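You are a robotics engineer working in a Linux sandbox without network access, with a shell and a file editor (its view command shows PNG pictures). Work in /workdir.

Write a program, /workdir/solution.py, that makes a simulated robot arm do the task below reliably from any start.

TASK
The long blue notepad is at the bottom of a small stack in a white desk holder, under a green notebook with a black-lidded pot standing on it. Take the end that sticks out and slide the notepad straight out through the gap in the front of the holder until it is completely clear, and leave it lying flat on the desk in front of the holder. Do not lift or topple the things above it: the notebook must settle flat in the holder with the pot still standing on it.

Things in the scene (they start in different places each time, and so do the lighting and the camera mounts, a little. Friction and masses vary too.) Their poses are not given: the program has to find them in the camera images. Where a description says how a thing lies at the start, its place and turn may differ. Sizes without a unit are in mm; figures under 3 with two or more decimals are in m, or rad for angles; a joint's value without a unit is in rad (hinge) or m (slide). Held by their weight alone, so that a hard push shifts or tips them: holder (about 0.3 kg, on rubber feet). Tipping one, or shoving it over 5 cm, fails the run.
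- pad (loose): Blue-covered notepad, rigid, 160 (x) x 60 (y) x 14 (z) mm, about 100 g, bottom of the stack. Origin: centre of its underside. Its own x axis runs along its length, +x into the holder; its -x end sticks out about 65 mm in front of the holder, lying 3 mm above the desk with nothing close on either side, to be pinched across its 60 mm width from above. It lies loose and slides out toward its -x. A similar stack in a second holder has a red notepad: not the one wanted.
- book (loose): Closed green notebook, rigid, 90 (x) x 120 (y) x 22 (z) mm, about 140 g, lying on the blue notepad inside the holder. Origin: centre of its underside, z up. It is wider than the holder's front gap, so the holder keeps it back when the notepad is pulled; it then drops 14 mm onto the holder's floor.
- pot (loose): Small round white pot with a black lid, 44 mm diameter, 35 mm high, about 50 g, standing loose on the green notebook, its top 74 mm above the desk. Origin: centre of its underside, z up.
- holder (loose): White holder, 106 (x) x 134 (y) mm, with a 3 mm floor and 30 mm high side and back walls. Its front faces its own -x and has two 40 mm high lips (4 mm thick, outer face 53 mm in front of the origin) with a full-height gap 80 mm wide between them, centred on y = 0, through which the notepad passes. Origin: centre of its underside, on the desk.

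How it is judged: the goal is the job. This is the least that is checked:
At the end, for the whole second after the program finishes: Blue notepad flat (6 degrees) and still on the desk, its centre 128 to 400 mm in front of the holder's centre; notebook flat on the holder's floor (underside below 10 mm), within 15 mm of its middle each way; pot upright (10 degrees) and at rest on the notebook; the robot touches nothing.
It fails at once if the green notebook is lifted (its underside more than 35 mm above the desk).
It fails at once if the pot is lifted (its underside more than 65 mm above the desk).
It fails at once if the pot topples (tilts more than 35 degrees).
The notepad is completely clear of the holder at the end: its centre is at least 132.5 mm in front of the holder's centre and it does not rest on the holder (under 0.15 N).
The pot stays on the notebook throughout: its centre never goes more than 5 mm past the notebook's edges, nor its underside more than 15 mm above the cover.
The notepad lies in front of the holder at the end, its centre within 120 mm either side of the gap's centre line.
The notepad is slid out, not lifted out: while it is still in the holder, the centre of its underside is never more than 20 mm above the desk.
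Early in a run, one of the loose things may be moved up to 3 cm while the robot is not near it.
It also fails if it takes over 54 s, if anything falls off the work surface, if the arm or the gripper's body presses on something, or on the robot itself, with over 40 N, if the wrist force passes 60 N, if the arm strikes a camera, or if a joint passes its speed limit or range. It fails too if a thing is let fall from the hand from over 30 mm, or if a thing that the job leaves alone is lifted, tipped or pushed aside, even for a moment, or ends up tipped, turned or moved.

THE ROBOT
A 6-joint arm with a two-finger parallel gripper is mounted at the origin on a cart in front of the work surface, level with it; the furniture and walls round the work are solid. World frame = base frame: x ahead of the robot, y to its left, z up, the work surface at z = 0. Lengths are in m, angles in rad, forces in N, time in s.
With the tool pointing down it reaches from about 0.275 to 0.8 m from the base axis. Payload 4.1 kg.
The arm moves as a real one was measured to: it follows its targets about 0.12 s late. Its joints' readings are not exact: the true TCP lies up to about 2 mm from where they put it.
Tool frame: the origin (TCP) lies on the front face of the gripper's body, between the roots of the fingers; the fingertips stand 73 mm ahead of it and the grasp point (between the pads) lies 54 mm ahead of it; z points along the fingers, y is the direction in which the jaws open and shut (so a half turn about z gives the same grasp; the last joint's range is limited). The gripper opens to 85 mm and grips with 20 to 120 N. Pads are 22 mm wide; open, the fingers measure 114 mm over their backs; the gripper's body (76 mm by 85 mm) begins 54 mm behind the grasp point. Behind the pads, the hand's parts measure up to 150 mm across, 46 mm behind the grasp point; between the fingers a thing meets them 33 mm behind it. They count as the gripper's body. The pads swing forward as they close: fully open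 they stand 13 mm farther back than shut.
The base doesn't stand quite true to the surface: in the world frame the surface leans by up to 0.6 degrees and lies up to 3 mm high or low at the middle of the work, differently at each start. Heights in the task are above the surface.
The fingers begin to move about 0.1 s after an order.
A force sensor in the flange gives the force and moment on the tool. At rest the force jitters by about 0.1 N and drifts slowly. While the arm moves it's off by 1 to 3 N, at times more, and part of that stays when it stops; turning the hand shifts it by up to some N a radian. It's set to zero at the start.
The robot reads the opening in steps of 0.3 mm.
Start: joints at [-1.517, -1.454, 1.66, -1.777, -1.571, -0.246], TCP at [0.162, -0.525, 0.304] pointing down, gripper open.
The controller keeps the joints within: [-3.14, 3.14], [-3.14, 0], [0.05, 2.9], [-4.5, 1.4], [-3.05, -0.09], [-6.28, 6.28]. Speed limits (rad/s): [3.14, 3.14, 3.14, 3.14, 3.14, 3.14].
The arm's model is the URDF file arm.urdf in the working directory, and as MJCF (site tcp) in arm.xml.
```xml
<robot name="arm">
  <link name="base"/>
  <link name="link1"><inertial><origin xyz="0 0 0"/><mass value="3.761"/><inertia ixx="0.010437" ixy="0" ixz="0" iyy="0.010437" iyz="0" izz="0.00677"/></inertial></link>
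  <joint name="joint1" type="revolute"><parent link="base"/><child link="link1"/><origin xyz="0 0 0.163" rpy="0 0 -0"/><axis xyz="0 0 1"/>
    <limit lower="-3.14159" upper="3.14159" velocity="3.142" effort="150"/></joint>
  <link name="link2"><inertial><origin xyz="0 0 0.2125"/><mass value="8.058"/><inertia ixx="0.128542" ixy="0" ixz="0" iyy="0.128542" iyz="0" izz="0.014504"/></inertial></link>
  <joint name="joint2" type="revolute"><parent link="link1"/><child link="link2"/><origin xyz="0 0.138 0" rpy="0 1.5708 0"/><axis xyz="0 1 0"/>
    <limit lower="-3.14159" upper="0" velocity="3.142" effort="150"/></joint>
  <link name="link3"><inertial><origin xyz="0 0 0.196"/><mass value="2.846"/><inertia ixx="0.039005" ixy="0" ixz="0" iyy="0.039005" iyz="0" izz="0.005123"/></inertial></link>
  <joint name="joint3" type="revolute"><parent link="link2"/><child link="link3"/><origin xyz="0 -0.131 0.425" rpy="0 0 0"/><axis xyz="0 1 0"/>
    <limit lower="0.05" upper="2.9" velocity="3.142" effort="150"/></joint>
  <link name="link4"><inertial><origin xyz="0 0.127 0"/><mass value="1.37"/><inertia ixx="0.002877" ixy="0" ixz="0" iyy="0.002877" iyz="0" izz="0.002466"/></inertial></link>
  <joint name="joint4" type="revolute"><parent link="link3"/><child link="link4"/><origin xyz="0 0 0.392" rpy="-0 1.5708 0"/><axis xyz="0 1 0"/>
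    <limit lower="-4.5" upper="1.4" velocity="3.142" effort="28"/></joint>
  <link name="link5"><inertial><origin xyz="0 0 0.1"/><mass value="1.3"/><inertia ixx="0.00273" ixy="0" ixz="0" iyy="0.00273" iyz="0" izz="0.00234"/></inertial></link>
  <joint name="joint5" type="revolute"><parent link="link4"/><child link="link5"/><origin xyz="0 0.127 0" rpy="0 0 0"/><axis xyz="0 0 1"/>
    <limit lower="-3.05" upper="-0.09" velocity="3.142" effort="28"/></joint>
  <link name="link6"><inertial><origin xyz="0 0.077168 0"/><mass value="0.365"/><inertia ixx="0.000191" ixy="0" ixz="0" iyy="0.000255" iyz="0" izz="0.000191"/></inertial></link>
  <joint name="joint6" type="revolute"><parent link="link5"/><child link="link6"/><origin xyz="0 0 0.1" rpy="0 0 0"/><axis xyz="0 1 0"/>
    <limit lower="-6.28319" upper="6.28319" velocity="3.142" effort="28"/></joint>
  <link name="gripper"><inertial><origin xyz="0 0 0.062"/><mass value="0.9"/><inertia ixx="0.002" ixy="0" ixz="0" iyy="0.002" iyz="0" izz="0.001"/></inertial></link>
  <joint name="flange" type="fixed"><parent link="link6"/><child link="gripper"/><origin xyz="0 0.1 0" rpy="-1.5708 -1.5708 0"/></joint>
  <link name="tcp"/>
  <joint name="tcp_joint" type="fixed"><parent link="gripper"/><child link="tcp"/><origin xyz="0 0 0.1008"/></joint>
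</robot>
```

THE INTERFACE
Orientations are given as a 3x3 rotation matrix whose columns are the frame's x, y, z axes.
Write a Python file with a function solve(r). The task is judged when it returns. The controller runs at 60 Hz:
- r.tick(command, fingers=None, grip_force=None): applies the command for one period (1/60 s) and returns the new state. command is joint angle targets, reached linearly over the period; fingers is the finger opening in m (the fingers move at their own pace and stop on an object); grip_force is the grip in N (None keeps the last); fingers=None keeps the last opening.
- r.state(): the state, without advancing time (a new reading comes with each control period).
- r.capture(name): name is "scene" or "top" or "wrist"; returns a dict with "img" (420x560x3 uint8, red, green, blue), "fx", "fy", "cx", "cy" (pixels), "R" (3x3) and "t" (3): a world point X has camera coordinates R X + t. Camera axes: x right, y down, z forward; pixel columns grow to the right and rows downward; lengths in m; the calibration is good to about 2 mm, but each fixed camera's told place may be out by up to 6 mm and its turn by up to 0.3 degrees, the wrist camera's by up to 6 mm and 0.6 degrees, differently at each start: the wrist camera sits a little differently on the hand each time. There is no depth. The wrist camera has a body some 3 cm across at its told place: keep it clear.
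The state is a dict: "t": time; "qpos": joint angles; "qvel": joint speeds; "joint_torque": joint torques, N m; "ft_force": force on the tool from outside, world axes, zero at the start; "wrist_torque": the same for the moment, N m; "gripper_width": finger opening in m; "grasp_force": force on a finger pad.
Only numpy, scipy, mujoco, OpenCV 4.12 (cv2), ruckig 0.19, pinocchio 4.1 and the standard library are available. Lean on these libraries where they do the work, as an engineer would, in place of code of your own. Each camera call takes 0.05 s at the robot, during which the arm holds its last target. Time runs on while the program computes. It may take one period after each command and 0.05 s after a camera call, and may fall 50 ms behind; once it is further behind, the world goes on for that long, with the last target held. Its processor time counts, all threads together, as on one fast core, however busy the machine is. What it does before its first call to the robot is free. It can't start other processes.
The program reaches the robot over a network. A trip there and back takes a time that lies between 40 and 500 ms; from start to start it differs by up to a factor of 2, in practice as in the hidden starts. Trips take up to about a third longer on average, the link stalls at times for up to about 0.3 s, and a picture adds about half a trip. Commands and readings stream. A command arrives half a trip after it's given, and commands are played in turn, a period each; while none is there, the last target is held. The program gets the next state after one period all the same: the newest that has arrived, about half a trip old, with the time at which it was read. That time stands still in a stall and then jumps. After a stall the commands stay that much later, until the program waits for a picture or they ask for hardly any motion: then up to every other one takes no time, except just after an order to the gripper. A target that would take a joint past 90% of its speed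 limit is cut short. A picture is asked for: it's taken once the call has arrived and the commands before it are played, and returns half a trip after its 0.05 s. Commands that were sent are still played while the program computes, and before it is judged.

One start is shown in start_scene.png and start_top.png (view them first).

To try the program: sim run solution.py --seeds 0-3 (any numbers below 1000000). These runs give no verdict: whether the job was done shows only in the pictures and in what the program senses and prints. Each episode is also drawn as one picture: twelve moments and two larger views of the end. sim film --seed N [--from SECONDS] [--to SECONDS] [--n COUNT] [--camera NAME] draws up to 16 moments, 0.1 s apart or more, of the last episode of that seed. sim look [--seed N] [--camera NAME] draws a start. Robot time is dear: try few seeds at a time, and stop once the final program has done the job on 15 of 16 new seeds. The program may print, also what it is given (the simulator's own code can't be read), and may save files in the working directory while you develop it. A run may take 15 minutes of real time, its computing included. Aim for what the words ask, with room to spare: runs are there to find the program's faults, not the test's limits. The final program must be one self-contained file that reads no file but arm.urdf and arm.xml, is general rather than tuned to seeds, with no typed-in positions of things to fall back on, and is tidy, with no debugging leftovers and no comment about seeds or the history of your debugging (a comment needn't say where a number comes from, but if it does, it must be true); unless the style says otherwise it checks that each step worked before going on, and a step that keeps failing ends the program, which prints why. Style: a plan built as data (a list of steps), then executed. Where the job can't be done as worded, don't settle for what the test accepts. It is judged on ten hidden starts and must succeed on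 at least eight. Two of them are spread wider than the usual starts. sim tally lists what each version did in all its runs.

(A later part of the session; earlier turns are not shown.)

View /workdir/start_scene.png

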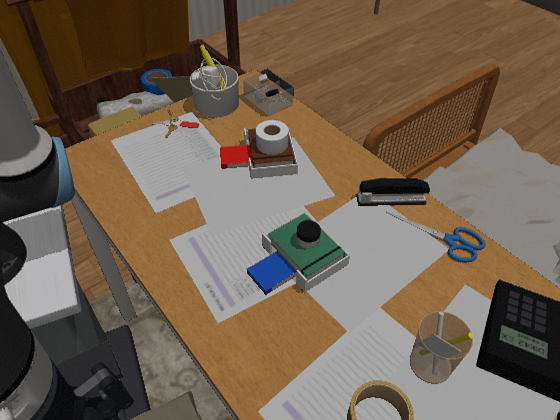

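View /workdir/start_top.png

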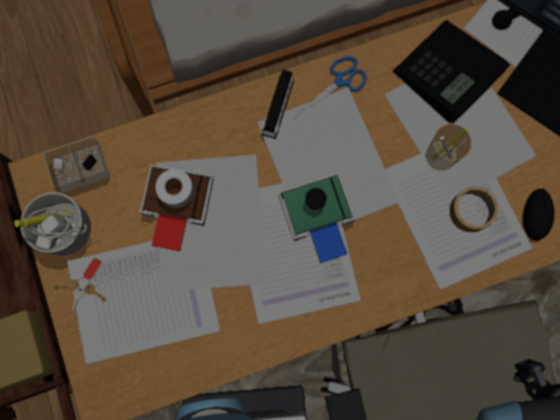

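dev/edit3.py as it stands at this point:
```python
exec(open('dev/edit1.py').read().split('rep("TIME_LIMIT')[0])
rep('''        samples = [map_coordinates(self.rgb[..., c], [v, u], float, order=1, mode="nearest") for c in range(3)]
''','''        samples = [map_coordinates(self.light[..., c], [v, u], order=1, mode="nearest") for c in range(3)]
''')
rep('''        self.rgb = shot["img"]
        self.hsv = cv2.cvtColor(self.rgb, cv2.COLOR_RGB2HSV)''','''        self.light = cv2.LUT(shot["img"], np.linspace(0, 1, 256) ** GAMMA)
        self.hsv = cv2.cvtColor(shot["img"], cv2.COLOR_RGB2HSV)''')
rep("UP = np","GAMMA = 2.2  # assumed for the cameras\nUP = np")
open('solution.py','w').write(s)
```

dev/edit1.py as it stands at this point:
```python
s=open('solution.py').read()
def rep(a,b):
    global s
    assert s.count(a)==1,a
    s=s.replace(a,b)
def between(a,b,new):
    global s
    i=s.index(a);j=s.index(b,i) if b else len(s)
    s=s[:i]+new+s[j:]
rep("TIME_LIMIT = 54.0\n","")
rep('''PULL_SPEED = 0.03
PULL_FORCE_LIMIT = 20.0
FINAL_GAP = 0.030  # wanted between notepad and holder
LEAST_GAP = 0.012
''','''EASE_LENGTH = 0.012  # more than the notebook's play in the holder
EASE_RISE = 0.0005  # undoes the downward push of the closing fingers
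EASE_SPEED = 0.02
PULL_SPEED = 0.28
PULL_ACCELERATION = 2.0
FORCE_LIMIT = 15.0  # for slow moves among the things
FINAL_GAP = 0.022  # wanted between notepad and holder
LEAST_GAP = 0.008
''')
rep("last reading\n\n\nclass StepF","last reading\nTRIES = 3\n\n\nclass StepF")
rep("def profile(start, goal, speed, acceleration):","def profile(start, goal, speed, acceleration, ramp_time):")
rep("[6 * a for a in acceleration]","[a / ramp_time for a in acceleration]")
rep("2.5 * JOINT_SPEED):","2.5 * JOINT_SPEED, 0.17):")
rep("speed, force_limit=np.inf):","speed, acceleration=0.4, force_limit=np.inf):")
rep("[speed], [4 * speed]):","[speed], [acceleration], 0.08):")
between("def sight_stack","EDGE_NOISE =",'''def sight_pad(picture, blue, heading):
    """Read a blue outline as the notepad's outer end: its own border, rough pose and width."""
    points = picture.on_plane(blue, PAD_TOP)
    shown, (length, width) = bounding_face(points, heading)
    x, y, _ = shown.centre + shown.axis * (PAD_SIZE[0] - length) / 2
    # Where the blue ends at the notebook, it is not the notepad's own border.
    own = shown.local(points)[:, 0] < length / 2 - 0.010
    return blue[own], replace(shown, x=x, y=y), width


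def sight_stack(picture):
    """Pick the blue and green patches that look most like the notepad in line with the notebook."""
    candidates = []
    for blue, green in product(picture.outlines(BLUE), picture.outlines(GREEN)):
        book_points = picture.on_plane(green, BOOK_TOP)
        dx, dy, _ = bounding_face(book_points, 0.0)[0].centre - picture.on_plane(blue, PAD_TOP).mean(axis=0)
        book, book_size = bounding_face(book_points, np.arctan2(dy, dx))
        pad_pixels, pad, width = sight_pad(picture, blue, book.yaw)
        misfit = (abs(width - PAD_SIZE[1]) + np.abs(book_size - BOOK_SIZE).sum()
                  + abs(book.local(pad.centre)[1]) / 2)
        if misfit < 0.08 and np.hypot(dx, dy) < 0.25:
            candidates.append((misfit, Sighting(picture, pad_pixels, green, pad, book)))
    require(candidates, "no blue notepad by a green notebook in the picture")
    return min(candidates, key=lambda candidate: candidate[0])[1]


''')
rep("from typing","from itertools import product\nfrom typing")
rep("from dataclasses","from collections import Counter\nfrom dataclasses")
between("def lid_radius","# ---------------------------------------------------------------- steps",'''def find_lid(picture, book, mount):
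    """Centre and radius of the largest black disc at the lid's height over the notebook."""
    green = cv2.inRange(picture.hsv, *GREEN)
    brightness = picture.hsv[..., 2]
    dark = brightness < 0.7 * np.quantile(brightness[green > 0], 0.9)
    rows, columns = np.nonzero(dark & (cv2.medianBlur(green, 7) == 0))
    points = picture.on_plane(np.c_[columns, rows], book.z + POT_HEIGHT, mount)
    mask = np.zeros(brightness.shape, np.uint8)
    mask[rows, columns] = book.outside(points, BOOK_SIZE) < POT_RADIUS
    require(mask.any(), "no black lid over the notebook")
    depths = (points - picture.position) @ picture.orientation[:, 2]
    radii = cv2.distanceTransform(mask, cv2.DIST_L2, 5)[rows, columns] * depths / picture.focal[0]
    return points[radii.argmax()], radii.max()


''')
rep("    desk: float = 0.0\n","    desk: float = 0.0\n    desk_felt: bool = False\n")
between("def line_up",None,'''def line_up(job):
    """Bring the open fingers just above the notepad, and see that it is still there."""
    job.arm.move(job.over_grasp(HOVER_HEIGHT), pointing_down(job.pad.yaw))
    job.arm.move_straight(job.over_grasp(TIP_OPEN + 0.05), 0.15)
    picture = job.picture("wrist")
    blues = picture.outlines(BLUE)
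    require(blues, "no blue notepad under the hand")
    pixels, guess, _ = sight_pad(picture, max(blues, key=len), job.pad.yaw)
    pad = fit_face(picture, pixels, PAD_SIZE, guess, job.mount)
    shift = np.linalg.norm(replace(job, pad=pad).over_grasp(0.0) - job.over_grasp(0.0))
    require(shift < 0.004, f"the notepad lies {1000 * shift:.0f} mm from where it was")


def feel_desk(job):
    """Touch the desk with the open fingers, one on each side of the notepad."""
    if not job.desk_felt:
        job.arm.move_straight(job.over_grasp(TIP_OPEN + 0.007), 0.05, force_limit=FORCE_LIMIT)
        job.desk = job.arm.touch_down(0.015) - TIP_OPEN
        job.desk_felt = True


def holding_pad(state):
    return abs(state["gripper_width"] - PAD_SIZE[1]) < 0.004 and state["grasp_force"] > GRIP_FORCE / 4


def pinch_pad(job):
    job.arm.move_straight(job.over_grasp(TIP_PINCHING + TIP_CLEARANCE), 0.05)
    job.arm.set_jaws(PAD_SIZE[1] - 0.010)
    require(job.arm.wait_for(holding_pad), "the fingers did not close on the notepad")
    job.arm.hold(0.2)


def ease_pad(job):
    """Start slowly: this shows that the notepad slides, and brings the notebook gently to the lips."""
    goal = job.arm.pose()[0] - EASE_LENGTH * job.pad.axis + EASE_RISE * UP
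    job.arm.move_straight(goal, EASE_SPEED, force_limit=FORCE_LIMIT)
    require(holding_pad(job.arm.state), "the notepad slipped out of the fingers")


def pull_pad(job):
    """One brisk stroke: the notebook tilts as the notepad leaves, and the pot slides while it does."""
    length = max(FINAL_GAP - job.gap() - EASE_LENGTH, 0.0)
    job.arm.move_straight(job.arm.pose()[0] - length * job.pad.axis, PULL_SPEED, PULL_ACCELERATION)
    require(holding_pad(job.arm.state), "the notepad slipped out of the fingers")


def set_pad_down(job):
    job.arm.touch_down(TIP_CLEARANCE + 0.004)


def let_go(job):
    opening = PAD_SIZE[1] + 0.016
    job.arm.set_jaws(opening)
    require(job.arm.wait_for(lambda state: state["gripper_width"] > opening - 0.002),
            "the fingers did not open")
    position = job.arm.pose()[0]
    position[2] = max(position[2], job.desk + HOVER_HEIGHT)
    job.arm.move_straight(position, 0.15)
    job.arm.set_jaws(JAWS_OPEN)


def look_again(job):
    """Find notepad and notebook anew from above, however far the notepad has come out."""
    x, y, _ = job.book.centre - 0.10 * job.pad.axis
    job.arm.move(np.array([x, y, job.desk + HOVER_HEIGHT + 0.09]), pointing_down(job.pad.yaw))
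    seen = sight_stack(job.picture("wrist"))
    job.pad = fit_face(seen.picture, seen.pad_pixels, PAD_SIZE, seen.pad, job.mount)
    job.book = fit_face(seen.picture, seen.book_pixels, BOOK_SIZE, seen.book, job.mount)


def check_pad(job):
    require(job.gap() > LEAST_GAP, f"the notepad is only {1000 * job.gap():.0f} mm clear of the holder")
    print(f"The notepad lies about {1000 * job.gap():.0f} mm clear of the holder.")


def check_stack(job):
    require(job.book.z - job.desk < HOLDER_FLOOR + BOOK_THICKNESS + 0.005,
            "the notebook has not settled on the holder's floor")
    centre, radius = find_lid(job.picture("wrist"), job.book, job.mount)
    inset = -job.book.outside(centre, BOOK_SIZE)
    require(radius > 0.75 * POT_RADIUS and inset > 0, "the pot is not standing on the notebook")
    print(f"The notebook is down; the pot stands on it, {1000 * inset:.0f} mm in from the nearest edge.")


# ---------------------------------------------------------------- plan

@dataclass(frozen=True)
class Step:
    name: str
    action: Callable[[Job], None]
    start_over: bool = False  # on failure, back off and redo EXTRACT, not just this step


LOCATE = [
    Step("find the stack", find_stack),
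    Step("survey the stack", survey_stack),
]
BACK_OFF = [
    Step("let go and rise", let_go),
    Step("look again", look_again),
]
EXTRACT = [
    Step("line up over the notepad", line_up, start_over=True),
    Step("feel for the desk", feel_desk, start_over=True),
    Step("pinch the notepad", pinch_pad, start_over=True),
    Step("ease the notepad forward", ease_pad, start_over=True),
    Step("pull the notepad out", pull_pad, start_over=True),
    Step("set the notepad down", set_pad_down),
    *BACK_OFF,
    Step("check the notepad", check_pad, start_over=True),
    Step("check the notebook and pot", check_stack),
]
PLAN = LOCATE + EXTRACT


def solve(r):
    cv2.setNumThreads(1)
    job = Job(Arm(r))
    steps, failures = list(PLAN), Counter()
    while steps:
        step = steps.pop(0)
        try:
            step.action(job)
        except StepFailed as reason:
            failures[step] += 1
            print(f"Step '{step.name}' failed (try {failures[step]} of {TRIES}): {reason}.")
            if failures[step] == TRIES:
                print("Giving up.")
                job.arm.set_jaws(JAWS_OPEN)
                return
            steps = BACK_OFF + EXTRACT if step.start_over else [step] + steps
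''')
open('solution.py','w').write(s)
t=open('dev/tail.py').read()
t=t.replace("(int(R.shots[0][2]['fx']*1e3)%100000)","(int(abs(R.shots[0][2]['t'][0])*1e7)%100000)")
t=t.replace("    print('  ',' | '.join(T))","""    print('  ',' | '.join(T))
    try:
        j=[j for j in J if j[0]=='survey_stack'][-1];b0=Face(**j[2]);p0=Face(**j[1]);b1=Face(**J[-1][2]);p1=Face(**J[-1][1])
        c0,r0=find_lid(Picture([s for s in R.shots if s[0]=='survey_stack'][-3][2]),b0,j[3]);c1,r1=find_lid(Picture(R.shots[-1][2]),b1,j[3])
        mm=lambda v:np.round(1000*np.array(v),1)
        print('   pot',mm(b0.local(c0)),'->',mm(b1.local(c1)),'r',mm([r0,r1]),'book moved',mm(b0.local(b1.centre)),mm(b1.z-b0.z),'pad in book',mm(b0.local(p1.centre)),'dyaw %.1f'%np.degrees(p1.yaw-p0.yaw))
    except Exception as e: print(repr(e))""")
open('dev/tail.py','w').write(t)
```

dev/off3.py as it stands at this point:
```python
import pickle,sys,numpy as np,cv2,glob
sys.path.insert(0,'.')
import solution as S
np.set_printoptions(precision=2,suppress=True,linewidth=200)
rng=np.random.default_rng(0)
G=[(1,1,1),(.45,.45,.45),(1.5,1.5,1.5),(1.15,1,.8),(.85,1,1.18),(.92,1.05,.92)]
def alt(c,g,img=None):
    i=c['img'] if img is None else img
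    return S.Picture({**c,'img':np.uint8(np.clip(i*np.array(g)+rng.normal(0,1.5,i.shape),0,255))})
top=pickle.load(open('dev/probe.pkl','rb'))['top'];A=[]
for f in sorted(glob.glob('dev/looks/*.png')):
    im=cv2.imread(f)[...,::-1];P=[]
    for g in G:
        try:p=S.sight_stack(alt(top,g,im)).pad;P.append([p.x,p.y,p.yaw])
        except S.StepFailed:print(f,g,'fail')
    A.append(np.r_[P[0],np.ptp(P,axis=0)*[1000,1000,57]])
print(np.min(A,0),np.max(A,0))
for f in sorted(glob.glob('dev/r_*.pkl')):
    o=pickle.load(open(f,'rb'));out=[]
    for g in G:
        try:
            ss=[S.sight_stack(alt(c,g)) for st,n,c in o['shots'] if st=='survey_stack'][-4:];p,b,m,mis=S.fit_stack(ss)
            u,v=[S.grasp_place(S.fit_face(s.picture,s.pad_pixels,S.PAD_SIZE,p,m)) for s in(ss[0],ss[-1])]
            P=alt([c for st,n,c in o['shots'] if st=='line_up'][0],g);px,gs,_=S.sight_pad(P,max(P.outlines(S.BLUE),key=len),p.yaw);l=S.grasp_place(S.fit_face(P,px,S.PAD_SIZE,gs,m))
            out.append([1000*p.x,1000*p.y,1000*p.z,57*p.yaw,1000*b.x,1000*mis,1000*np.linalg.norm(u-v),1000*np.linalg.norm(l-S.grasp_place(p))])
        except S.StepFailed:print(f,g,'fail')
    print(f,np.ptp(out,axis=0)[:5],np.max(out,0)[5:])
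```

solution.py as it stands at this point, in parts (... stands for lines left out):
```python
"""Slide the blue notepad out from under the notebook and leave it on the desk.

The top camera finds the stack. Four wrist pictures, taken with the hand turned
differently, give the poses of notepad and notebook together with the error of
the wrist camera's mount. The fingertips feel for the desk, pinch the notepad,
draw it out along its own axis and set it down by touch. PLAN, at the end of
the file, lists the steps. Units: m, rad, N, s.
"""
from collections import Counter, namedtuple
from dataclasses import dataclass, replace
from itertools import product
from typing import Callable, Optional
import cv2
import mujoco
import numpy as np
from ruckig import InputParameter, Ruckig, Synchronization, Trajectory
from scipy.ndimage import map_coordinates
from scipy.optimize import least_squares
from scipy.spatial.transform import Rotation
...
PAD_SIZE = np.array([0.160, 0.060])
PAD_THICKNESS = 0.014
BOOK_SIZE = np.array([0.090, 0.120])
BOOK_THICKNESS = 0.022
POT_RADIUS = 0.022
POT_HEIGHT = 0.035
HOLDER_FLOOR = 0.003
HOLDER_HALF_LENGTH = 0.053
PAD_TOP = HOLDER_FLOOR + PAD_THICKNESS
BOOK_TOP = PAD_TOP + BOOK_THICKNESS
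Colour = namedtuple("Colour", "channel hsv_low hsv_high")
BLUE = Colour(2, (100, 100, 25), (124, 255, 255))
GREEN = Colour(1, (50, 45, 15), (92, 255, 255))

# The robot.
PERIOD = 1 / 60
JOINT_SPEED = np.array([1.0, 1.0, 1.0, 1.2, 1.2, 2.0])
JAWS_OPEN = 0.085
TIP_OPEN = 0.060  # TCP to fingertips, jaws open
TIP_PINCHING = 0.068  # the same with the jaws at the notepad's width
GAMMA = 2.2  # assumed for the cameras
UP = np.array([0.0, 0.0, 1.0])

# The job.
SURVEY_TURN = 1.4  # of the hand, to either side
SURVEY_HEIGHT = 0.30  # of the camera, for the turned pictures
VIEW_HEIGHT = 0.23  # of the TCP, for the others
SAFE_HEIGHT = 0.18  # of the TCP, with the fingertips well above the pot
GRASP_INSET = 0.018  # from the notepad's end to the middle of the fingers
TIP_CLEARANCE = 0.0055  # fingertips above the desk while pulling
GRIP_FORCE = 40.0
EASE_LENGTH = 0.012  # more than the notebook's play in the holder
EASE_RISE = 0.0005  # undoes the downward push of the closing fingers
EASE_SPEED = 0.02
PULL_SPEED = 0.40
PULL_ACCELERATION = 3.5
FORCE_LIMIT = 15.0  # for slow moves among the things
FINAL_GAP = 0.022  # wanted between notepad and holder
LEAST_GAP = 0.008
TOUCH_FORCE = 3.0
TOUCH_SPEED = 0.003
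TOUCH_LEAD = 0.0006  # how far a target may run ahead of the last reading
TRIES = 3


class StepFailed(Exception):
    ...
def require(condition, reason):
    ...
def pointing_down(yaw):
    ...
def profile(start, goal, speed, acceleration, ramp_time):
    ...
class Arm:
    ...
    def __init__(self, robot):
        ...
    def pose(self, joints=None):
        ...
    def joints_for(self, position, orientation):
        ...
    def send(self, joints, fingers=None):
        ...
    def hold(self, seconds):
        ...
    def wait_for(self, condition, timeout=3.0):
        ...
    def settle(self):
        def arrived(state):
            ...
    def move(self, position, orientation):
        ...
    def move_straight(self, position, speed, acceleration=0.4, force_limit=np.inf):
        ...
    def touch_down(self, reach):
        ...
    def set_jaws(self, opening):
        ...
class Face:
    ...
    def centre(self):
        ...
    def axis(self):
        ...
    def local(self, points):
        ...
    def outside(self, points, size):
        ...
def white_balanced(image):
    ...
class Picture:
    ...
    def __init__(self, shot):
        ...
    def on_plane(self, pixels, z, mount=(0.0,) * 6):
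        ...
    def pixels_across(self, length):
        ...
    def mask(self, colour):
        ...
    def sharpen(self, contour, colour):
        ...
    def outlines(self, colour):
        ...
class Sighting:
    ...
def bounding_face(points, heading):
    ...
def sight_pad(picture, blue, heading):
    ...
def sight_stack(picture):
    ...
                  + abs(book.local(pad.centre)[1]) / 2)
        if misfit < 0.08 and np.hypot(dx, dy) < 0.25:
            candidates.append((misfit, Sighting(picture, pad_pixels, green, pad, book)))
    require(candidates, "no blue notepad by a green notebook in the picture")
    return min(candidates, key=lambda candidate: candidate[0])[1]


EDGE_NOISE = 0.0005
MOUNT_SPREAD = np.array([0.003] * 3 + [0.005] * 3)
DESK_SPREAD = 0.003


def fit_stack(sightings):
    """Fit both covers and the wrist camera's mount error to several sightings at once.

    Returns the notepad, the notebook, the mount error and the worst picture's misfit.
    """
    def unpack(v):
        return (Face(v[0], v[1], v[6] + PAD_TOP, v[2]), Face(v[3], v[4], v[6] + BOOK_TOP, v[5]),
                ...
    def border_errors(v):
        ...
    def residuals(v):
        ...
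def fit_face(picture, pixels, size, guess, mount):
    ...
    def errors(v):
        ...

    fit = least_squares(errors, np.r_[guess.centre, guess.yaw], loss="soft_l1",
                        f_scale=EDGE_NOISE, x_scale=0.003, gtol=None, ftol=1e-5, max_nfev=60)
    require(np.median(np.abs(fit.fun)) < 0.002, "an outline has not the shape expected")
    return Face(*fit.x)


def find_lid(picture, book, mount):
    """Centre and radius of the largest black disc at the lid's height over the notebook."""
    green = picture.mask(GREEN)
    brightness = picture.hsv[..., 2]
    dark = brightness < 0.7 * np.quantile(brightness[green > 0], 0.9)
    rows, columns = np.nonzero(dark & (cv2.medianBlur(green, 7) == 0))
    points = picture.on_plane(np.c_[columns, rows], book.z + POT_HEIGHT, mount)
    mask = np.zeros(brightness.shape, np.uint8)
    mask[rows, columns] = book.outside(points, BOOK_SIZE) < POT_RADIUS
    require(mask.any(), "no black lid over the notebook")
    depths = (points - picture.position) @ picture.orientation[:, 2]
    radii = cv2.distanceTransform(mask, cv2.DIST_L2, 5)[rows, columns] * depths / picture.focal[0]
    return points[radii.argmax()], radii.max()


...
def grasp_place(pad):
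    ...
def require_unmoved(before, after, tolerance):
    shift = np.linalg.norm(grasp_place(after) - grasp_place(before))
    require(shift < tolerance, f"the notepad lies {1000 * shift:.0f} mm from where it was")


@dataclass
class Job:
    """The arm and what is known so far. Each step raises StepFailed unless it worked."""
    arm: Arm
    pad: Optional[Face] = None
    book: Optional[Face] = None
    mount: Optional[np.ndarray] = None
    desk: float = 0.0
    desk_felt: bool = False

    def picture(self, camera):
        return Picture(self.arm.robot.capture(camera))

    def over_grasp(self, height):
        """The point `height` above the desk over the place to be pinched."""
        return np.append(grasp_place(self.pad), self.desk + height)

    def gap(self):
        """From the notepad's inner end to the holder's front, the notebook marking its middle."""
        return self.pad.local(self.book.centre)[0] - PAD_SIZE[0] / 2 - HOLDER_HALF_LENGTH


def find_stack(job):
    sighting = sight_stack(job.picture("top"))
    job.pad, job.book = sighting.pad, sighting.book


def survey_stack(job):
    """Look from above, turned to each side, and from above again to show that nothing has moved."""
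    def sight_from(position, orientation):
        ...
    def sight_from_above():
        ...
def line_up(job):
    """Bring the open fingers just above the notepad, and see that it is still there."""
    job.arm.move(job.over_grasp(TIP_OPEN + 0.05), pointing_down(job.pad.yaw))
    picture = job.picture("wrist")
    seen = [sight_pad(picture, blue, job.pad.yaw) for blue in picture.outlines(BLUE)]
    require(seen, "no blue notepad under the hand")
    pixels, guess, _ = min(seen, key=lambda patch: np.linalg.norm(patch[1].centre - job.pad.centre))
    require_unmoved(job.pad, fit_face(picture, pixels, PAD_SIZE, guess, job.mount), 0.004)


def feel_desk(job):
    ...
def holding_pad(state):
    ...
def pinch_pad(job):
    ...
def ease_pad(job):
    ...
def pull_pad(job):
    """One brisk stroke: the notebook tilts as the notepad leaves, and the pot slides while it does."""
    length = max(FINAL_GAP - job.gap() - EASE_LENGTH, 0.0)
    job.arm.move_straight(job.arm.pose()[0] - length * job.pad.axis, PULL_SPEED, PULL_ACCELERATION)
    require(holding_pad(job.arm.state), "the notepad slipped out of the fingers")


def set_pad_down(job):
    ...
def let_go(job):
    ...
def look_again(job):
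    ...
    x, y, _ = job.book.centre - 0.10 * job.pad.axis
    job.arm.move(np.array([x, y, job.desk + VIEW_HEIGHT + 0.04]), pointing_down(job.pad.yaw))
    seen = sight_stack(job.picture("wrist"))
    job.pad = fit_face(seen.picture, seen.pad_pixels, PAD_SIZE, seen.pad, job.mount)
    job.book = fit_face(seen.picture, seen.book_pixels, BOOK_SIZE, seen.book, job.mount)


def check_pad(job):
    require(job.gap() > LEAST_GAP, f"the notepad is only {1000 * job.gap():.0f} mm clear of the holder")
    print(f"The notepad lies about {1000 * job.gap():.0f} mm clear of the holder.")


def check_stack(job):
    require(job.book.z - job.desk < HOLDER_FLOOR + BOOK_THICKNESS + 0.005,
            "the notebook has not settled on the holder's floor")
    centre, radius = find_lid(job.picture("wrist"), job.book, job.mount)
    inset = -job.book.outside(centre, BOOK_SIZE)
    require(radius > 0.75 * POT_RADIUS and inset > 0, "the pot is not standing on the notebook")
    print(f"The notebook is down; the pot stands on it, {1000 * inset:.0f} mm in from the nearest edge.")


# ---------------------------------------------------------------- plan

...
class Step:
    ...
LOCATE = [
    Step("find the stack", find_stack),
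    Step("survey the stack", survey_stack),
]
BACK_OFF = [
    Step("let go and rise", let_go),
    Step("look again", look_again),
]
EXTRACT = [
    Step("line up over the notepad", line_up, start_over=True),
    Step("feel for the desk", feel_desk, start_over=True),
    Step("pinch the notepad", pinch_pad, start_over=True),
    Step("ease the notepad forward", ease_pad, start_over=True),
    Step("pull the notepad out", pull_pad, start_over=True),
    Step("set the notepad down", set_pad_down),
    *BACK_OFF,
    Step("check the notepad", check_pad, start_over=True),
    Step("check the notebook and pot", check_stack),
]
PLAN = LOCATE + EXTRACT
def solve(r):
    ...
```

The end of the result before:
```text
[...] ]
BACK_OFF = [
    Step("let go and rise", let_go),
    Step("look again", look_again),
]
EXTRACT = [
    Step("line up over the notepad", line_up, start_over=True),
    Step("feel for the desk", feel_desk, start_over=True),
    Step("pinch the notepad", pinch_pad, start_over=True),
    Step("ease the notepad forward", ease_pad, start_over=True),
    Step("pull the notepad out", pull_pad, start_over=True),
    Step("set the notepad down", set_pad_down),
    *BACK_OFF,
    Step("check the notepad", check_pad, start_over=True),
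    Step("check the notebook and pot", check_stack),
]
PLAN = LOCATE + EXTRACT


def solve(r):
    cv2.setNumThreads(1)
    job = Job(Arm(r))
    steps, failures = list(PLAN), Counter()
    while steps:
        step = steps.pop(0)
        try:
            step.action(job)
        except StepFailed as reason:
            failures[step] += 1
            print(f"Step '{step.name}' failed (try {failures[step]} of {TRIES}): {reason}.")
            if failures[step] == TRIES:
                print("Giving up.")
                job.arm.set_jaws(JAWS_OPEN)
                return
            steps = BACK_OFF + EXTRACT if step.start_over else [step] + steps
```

```bash
cd /workdir; cat > dev/off4.py <<'E'
import pickle,sys,numpy as np,cv2,glob
sys.path.insert(0,'.')
import solution as S
np.set_printoptions(precision=2,suppress=True,linewidth=200);I=[]
for f in ('58024','34915','63375'):
    o=pickle.load(open(f'dev/r_{f}.pkl','rb'))
    ss=[S.sight_stack(S.Picture(c)) for st,n,c in o['shots'] if st=='survey_stack'];p,b,m,mis=S.fit_stack(ss)
    c=[c for st,n,c in o['shots'] if st=='line_up'][0];P=S.Picture(c);px,gs,_=S.sight_pad(P,max(P.outlines(S.BLUE),key=len),p.yaw);l=S.fit_face(P,px,S.PAD_SIZE,gs,m)
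    print(1000*(S.grasp_place(l)-S.grasp_place(p)),1000*(l.z-p.z),57*(l.yaw-p.yaw))
    im=S.white_balanced(c['img'])[...,::-1].copy()
    for q in px:cv2.circle(im,(round(q[0]),round(q[1])),0,(0,0,255))
    I.append(im)
cv2.imwrite('dev/m.png',np.hstack(I))
E
python dev/off4.py
```

View /workdir/dev/m.png

```text
[ 1.17 -0.16] 3.473868983586249 0.01834363739822041
[ 0.55 -0.27] 1.8149527914060257 -0.40956424947517434
[ 0.52 -0.04] 1.1399638703037587 -0.0141872592926926
```

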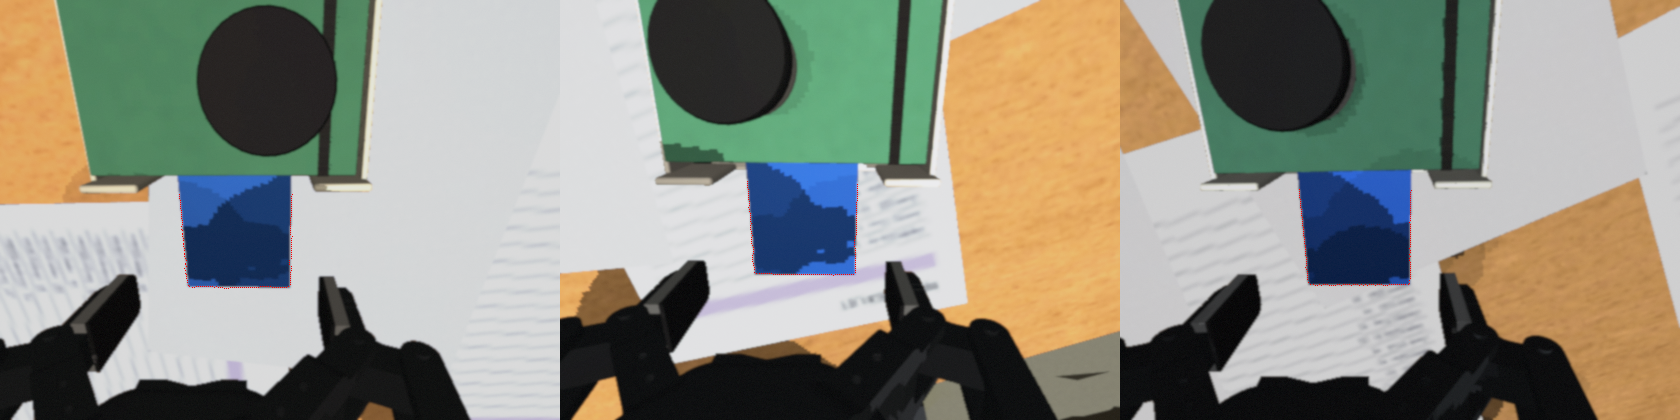

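```bash
cd /workdir; cat > dev/edit7.py <<'E'
exec(open('dev/edit1.py').read().split('rep("TIME_LIMIT')[0])
rep("job.mount), 0.004)","job.mount), 0.005)")
between("The top camera finds",'"""\nfrom coll','''The top camera finds the stack. Wrist pictures from several sides give the poses
of notepad and notebook together with the error of the wrist camera's mount. The
fingertips feel for the desk, pinch the notepad, draw it out along its own axis
and set it down by touch. PLAN, at the end of the file, lists the steps.
Units: m, rad, N, s.
''')
rep('''EDGE_NOISE = 0.0005
MOUNT_SPREAD = np.array([0.003] * 3 + [0.005] * 3)
DESK_SPREAD = 0.003


''','')
rep("# The job.\n",'''# Errors expected by the fits.
EDGE_NOISE = 0.0005
MOUNT_SPREAD = np.array([0.003] * 3 + [0.005] * 3)
DESK_SPREAD = 0.003

# The job.
''')
open('solution.py','w').write(s)
E
python dev/edit7.py; sim run solution.py --seeds 1000-1007 | tee dev/f1.txt
cat > dev/ends.py <<'E'
import cv2,numpy as np,re,sys
F=re.findall(r'picture: (\S+)',open(sys.argv[1]).read());I=[cv2.resize(cv2.imread(f)[675:],None,fx=.8,fy=.8,interpolation=cv2.INTER_AREA) for f in F]
cv2.imwrite('dev/m.png',np.vstack([np.hstack(I[k:k+2]) for k in range(0,len(I),2)]))
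E
python dev/ends.py dev/f1.txt
```

View /workdir/dev/m.png

```text
seed 1000: ran (33.11 s)
  peaks (forces smoothed over 0.04 s; joint_speed as a share of its limit): {'wrist_N': 12.12, 'joint_speed': 0.63}
  printed:
    The notepad lies about 15 mm clear of the holder.
    The notebook is down; the pot stands on it, 36 mm in from the nearest edge.
seed 1001: ran (30.94 s)
  peaks (forces smoothed over 0.04 s; joint_speed as a share of its limit): {'wrist_N': 12.47, 'joint_speed': 0.63}
  printed:
    The notepad lies about 20 mm clear of the holder.
    The notebook is down; the pot stands on it, 30 mm in from the nearest edge.
seed 1002: ran (30.19 s)
  peaks (forces smoothed over 0.04 s; joint_speed as a share of its limit): {'wrist_N': 11.27, 'joint_speed': 0.63}
  printed:
    The notepad lies about 16 mm clear of the holder.
    The notebook is down; the pot stands on it, 39 mm in from the nearest edge.
seed 1003: ran (34.66 s)
  peaks (forces smoothed over 0.04 s; joint_speed as a share of its limit): {'wrist_N': 15.36, 'joint_speed': 0.63}
  printed:
    The notepad lies about 18 mm clear of the holder.
    The notebook is down; the pot stands on it, 28 mm in from the nearest edge.
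seed 1004: ran (32.04 s)
  peaks (forces smoothed over 0.04 s; joint_speed as a share of its limit): {'wrist_N': 14.59, 'joint_speed': 0.63}
  printed:
    The notepad lies about 18 mm clear of the holder.
    The notebook is down; the pot stands on it, 21 mm in from the nearest edge.
seed 1005: ran (31.77 s)
  peaks (forces smoothed over 0.04 s; joint_speed as a share of its limit): {'wrist_N': 17.23, 'joint_speed': 0.63}
  printed:
    The notepad lies about 18 mm clear of the holder.
    The notebook is down; the pot stands on it, 37 mm in from the nearest edge.
seed 1006: ran (32.37 s)
  peaks (forces smoothed over 0.04 s; joint_speed as a share of its limit): {'wrist_N': 14.25, 'joint_speed': 0.63}
  printed:
    The notepad lies about 19 mm clear of the holder.
    The notebook is down; the pot stands on it, 34 mm in from the nearest edge.
seed 1007: ran (31.07 s)
  peaks (forces smoothed over 0.04 s; joint_speed as a share of its limit): {'wrist_N': 13.02, 'joint_speed': 0.63}
  printed:
    The notepad lies about 18 mm clear of the holder.
    The notebook is down; the pot stands on it, 22 mm in from the nearest edge.
seed 1000 drawn, picture: /workdir/pics/film_27_1000.png
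seed 1001 drawn, picture: /workdir/pics/film_27_1001.png
seed 1002 drawn, picture: /workdir/pics/film_27_1002.png
seed 1003 drawn, picture: /workdir/pics/film_27_1003.png
seed 1004 drawn, picture: /workdir/pics/film_27_1004.png
seed 1005 drawn, picture: /workdir/pics/film_27_1005.png
seed 1006 drawn, picture: /workdir/pics/film_27_1006.png
seed 1007 drawn, picture: /workdir/pics/film_27_1007.png
8 run
```

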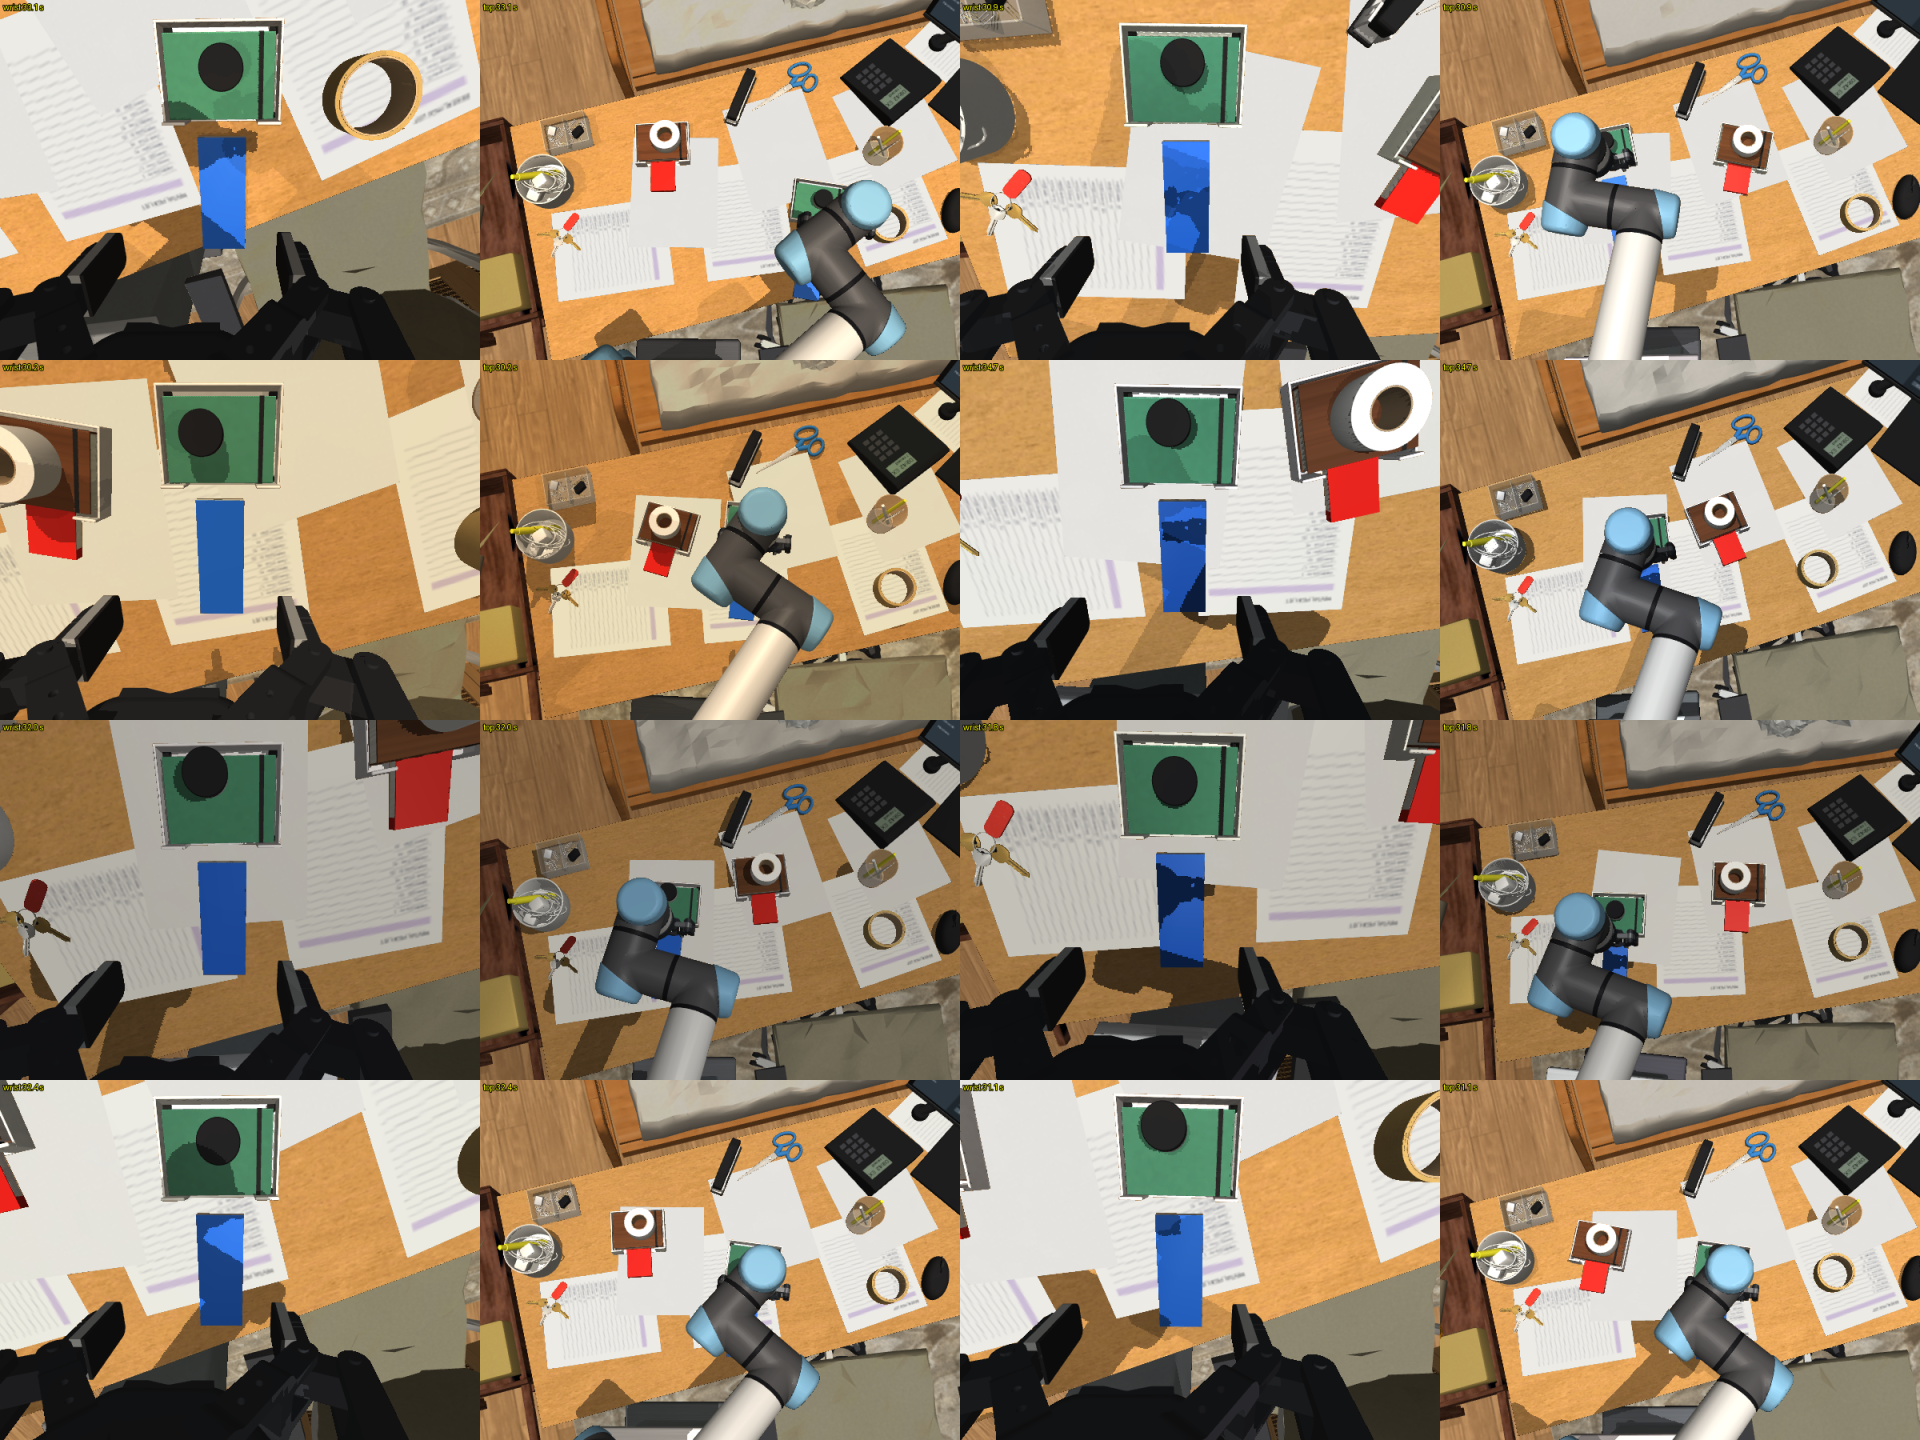

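```bash
cd /workdir; cat > dev/edit8.py <<'E'
exec(open('dev/edit1.py').read().split('rep("TIME_LIMIT')[0])
rep("HOLDER_HALF_LENGTH = 0.053\n","HOLDER_HALF_LENGTH = 0.053\nLIP_THICKNESS = 0.004\n")
rep("(92, 255, 255))\n","(92, 255, 255))\nWOOD = Colour(0, (8, 110, 30), (21, 255, 255))\n")
rep('''FINAL_GAP = 0.022  # wanted between notepad and holder
LEAST_GAP = 0.008
''','''ROOMY_GAP = 0.022  # wanted between notepad and holder
TIGHT_GAP = 0.012  # the same where the desk's edge is near
LEAST_GAP = 0.005  # accepted by the final check
''')
rep('''def find_lid(''','''def desk_ahead(picture, start, direction):
    """How far the desk reaches from `start` in `direction`, looking a little over a notepad's length."""
    distances = np.arange(0.0, 1.25 * PAD_SIZE[0], 0.002)
    wood = cv2.morphologyEx(picture.mask(WOOD), cv2.MORPH_OPEN, np.ones((5, 5), np.uint8))
    rows, columns = np.nonzero(wood)
    points = (picture.on_plane(np.c_[columns, rows], 0.0) - start)[:, :2]
    nearby = points[np.linalg.norm(points, axis=1) < 2 * distances[-1]]
    # The hull bridges the papers and things that hide the wood.
    desk = cv2.convexHull(np.float32(np.vstack([nearby, [0.0, 0.0]])))
    return max((d for d in distances if cv2.pointPolygonTest(desk, d * direction[:2], False) >= 0), default=0.0)


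def find_lid(''')
between("\n    def gap(self)","\n\ndef find_stack","")
rep("    desk_felt: bool = False\n","    desk_felt: bool = False\n    room: float = 0.0  # from the holder's front to the desk's edge\n")
rep('''    job.pad, job.book = sighting.pad, sighting.book
''','''    job.pad, job.book = sighting.pad, sighting.book
    front = job.book.centre - HOLDER_HALF_LENGTH * job.pad.axis
    job.room = desk_ahead(sighting.picture, front, -job.pad.axis)
''')
rep('''self.desk + height)
''','''self.desk + height)

    def pad_to_book(self):
        """From the notepad's inner end to the notebook's centre; it grows as the notepad comes out."""
        return self.pad.local(self.book.centre)[0] - PAD_SIZE[0] / 2
''')
rep('''    length = max(FINAL_GAP - job.gap() - EASE_LENGTH, 0.0)
''','''    gap = np.clip(job.room - PAD_SIZE[0], TIGHT_GAP, ROOMY_GAP)
    length = max(HOLDER_HALF_LENGTH + gap - job.pad_to_book() - EASE_LENGTH, 0.0)
''')
between("def check_pad","def check_stack",'''def check_pad(job):
    """The pull leaves the notebook against the lips, so it marks the holder's front."""
    gap = job.pad_to_book() - BOOK_SIZE[0] / 2 - LIP_THICKNESS
    require(gap > LEAST_GAP, f"the notepad is only {1000 * gap:.0f} mm clear of the holder")
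    print(f"The notepad lies about {1000 * gap:.0f} mm clear of the holder.")
    overhang = gap + PAD_SIZE[0] - job.room
    if overhang > 0:
        print(f"The desk is short here: the notepad's end overhangs it by about {1000 * overhang:.0f} mm.")


''')
open('solution.py','w').write(s)
E
python dev/edit8.py; sed -n '/^class Job/,/^def survey/p' solution.py
for s in 1000 1005 1; do f=$(sim look --seed $s --camera top | sed 's/picture: //'); mv $f dev/looks/$s.png; done
cat > dev/off5.py <<'E'
exec(open('dev/off3.py').read().split("for f in")[0])
for f in sorted(glob.glob('dev/looks/*.png')):
    im=cv2.imread(f)[...,::-1];o=[]
    for g in G:
        s=S.sight_stack(alt(top,g,im));o.append(round(1000*S.desk_ahead(s.picture,s.book.centre-.053*s.pad.axis,-s.pad.axis)))
    print(f,s.book.centre[:2],o)
E
python dev/off5.py
```

```text
class Job:
    """The arm and what is known so far. Each step raises StepFailed unless it worked."""
    arm: Arm
    pad: Optional[Face] = None
    book: Optional[Face] = None
    mount: Optional[np.ndarray] = None
    desk: float = 0.0
    desk_felt: bool = False
    room: float = 0.0  # from the holder's front to the desk's edge

    def picture(self, camera):
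        return Picture(self.arm.robot.capture(camera))

    def over_grasp(self, height):
        """The point `height` above the desk over the place to be pinched."""
        return np.append(grasp_place(self.pad), self.desk + height)

    def pad_to_book(self):
        """From the notepad's inner end to the notebook's centre; it grows as the notepad comes out."""
        return self.pad.local(self.book.centre)[0] - PAD_SIZE[0] / 2


def find_stack(job):
    sighting = sight_stack(job.picture("top"))
    job.pad, job.book = sighting.pad, sighting.book
    front = job.book.centre - HOLDER_HALF_LENGTH * job.pad.axis
    job.room = desk_ahead(sighting.picture, front, -job.pad.axis)


def survey_stack(job):
dev/looks/1.png [ 0.62 -0.33] [198, 198, 198, 198, 198, 198]
dev/looks/1000.png [ 0.52 -0.35] [172, 172, 174, 170, 174, 174]
dev/looks/1005.png [0.55 0.04] [198, 198, 198, 198, 198, 198]
dev/looks/20.png [ 0.59 -0.21] [198, 198, 198, 198, 198, 198]
dev/looks/21.png [0.67 0.03] [198, 198, 198, 198, 198, 198]
dev/looks/22.png [ 0.52 -0.12] [198, 198, 198, 198, 198, 198]
dev/looks/23.png [0.6  0.18] [198, 198, 198, 198, 198, 198]
dev/looks/24.png [ 0.61 -0.34] [198, 198, 198, 198, 198, 198]
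dev/looks/25.png [0.68 0.07] [198, 198, 198, 198, 198, 198]
dev/looks/26.png [ 0.56 -0.08] [198, 198, 198, 198, 198, 198]
dev/looks/27.png [ 0.58 -0.18] [198, 198, 198, 198, 198, 198]
dev/looks/28.png [0.59 0.1 ] [198, 198, 198, 198, 198, 198]
dev/looks/29.png [ 0.66 -0.03] [198, 198, 198, 198, 198, 198]
dev/looks/30.png [0.69 0.06] [198, 198, 198, 198, 198, 198]
dev/looks/31.png [ 0.66 -0.31] [198, 198, 198, 198, 198, 198]
dev/looks/32.png [ 0.61 -0.2 ] [198, 198, 198, 198, 198, 198]
dev/looks/33.png [ 0.63 -0.26] [198, 198, 198, 198, 198, 198]
dev/looks/34.png [0.6  0.09] [198, 198, 198, 198, 198, 198]
dev/looks/35.png [ 0.64 -0.22] [198, 198, 198, 198, 198, 198]
dev/looks/36.png [ 0.55 -0.05] [198, 198, 198, 198, 198, 198]
dev/looks/37.png [ 0.62 -0.21] [198, 198, 198, 198, 198, 198]
dev/looks/38.png [0.62 0.01] [198, 198, 198, 198, 198, 198]
dev/looks/39.png [ 0.59 -0.13] [198, 198, 198, 198, 198, 198]
dev/looks/40.png [ 0.59 -0.29] [198, 198, 198, 198, 198, 198]
dev/looks/41.png [0.57 0.15] [198, 198, 198, 198, 198, 198]
dev/looks/42.png [0.62 0.08] [198, 198, 198, 198, 198, 198]
dev/looks/43.png [0.57 0.02] [198, 198, 198, 198, 198, 198]
dev/looks/44.png [0.6  0.08] [198, 198, 198, 198, 198, 198]
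dev/looks/45.png [ 0.58 -0.07] [198, 198, 198, 198, 198, 198]
dev/looks/46.png [ 0.61 -0.02] [198, 198, 198, 198, 198, 198]
dev/looks/47.png [ 0.62 -0.07] [198, 198, 198, 198, 198, 198]
dev/looks/48.png [ 0.58 -0.05] [198, 198, 198, 198, 198, 198]
dev/looks/49.png [0.57 0.13] [198, 198, 198, 198, 198, 198]
```

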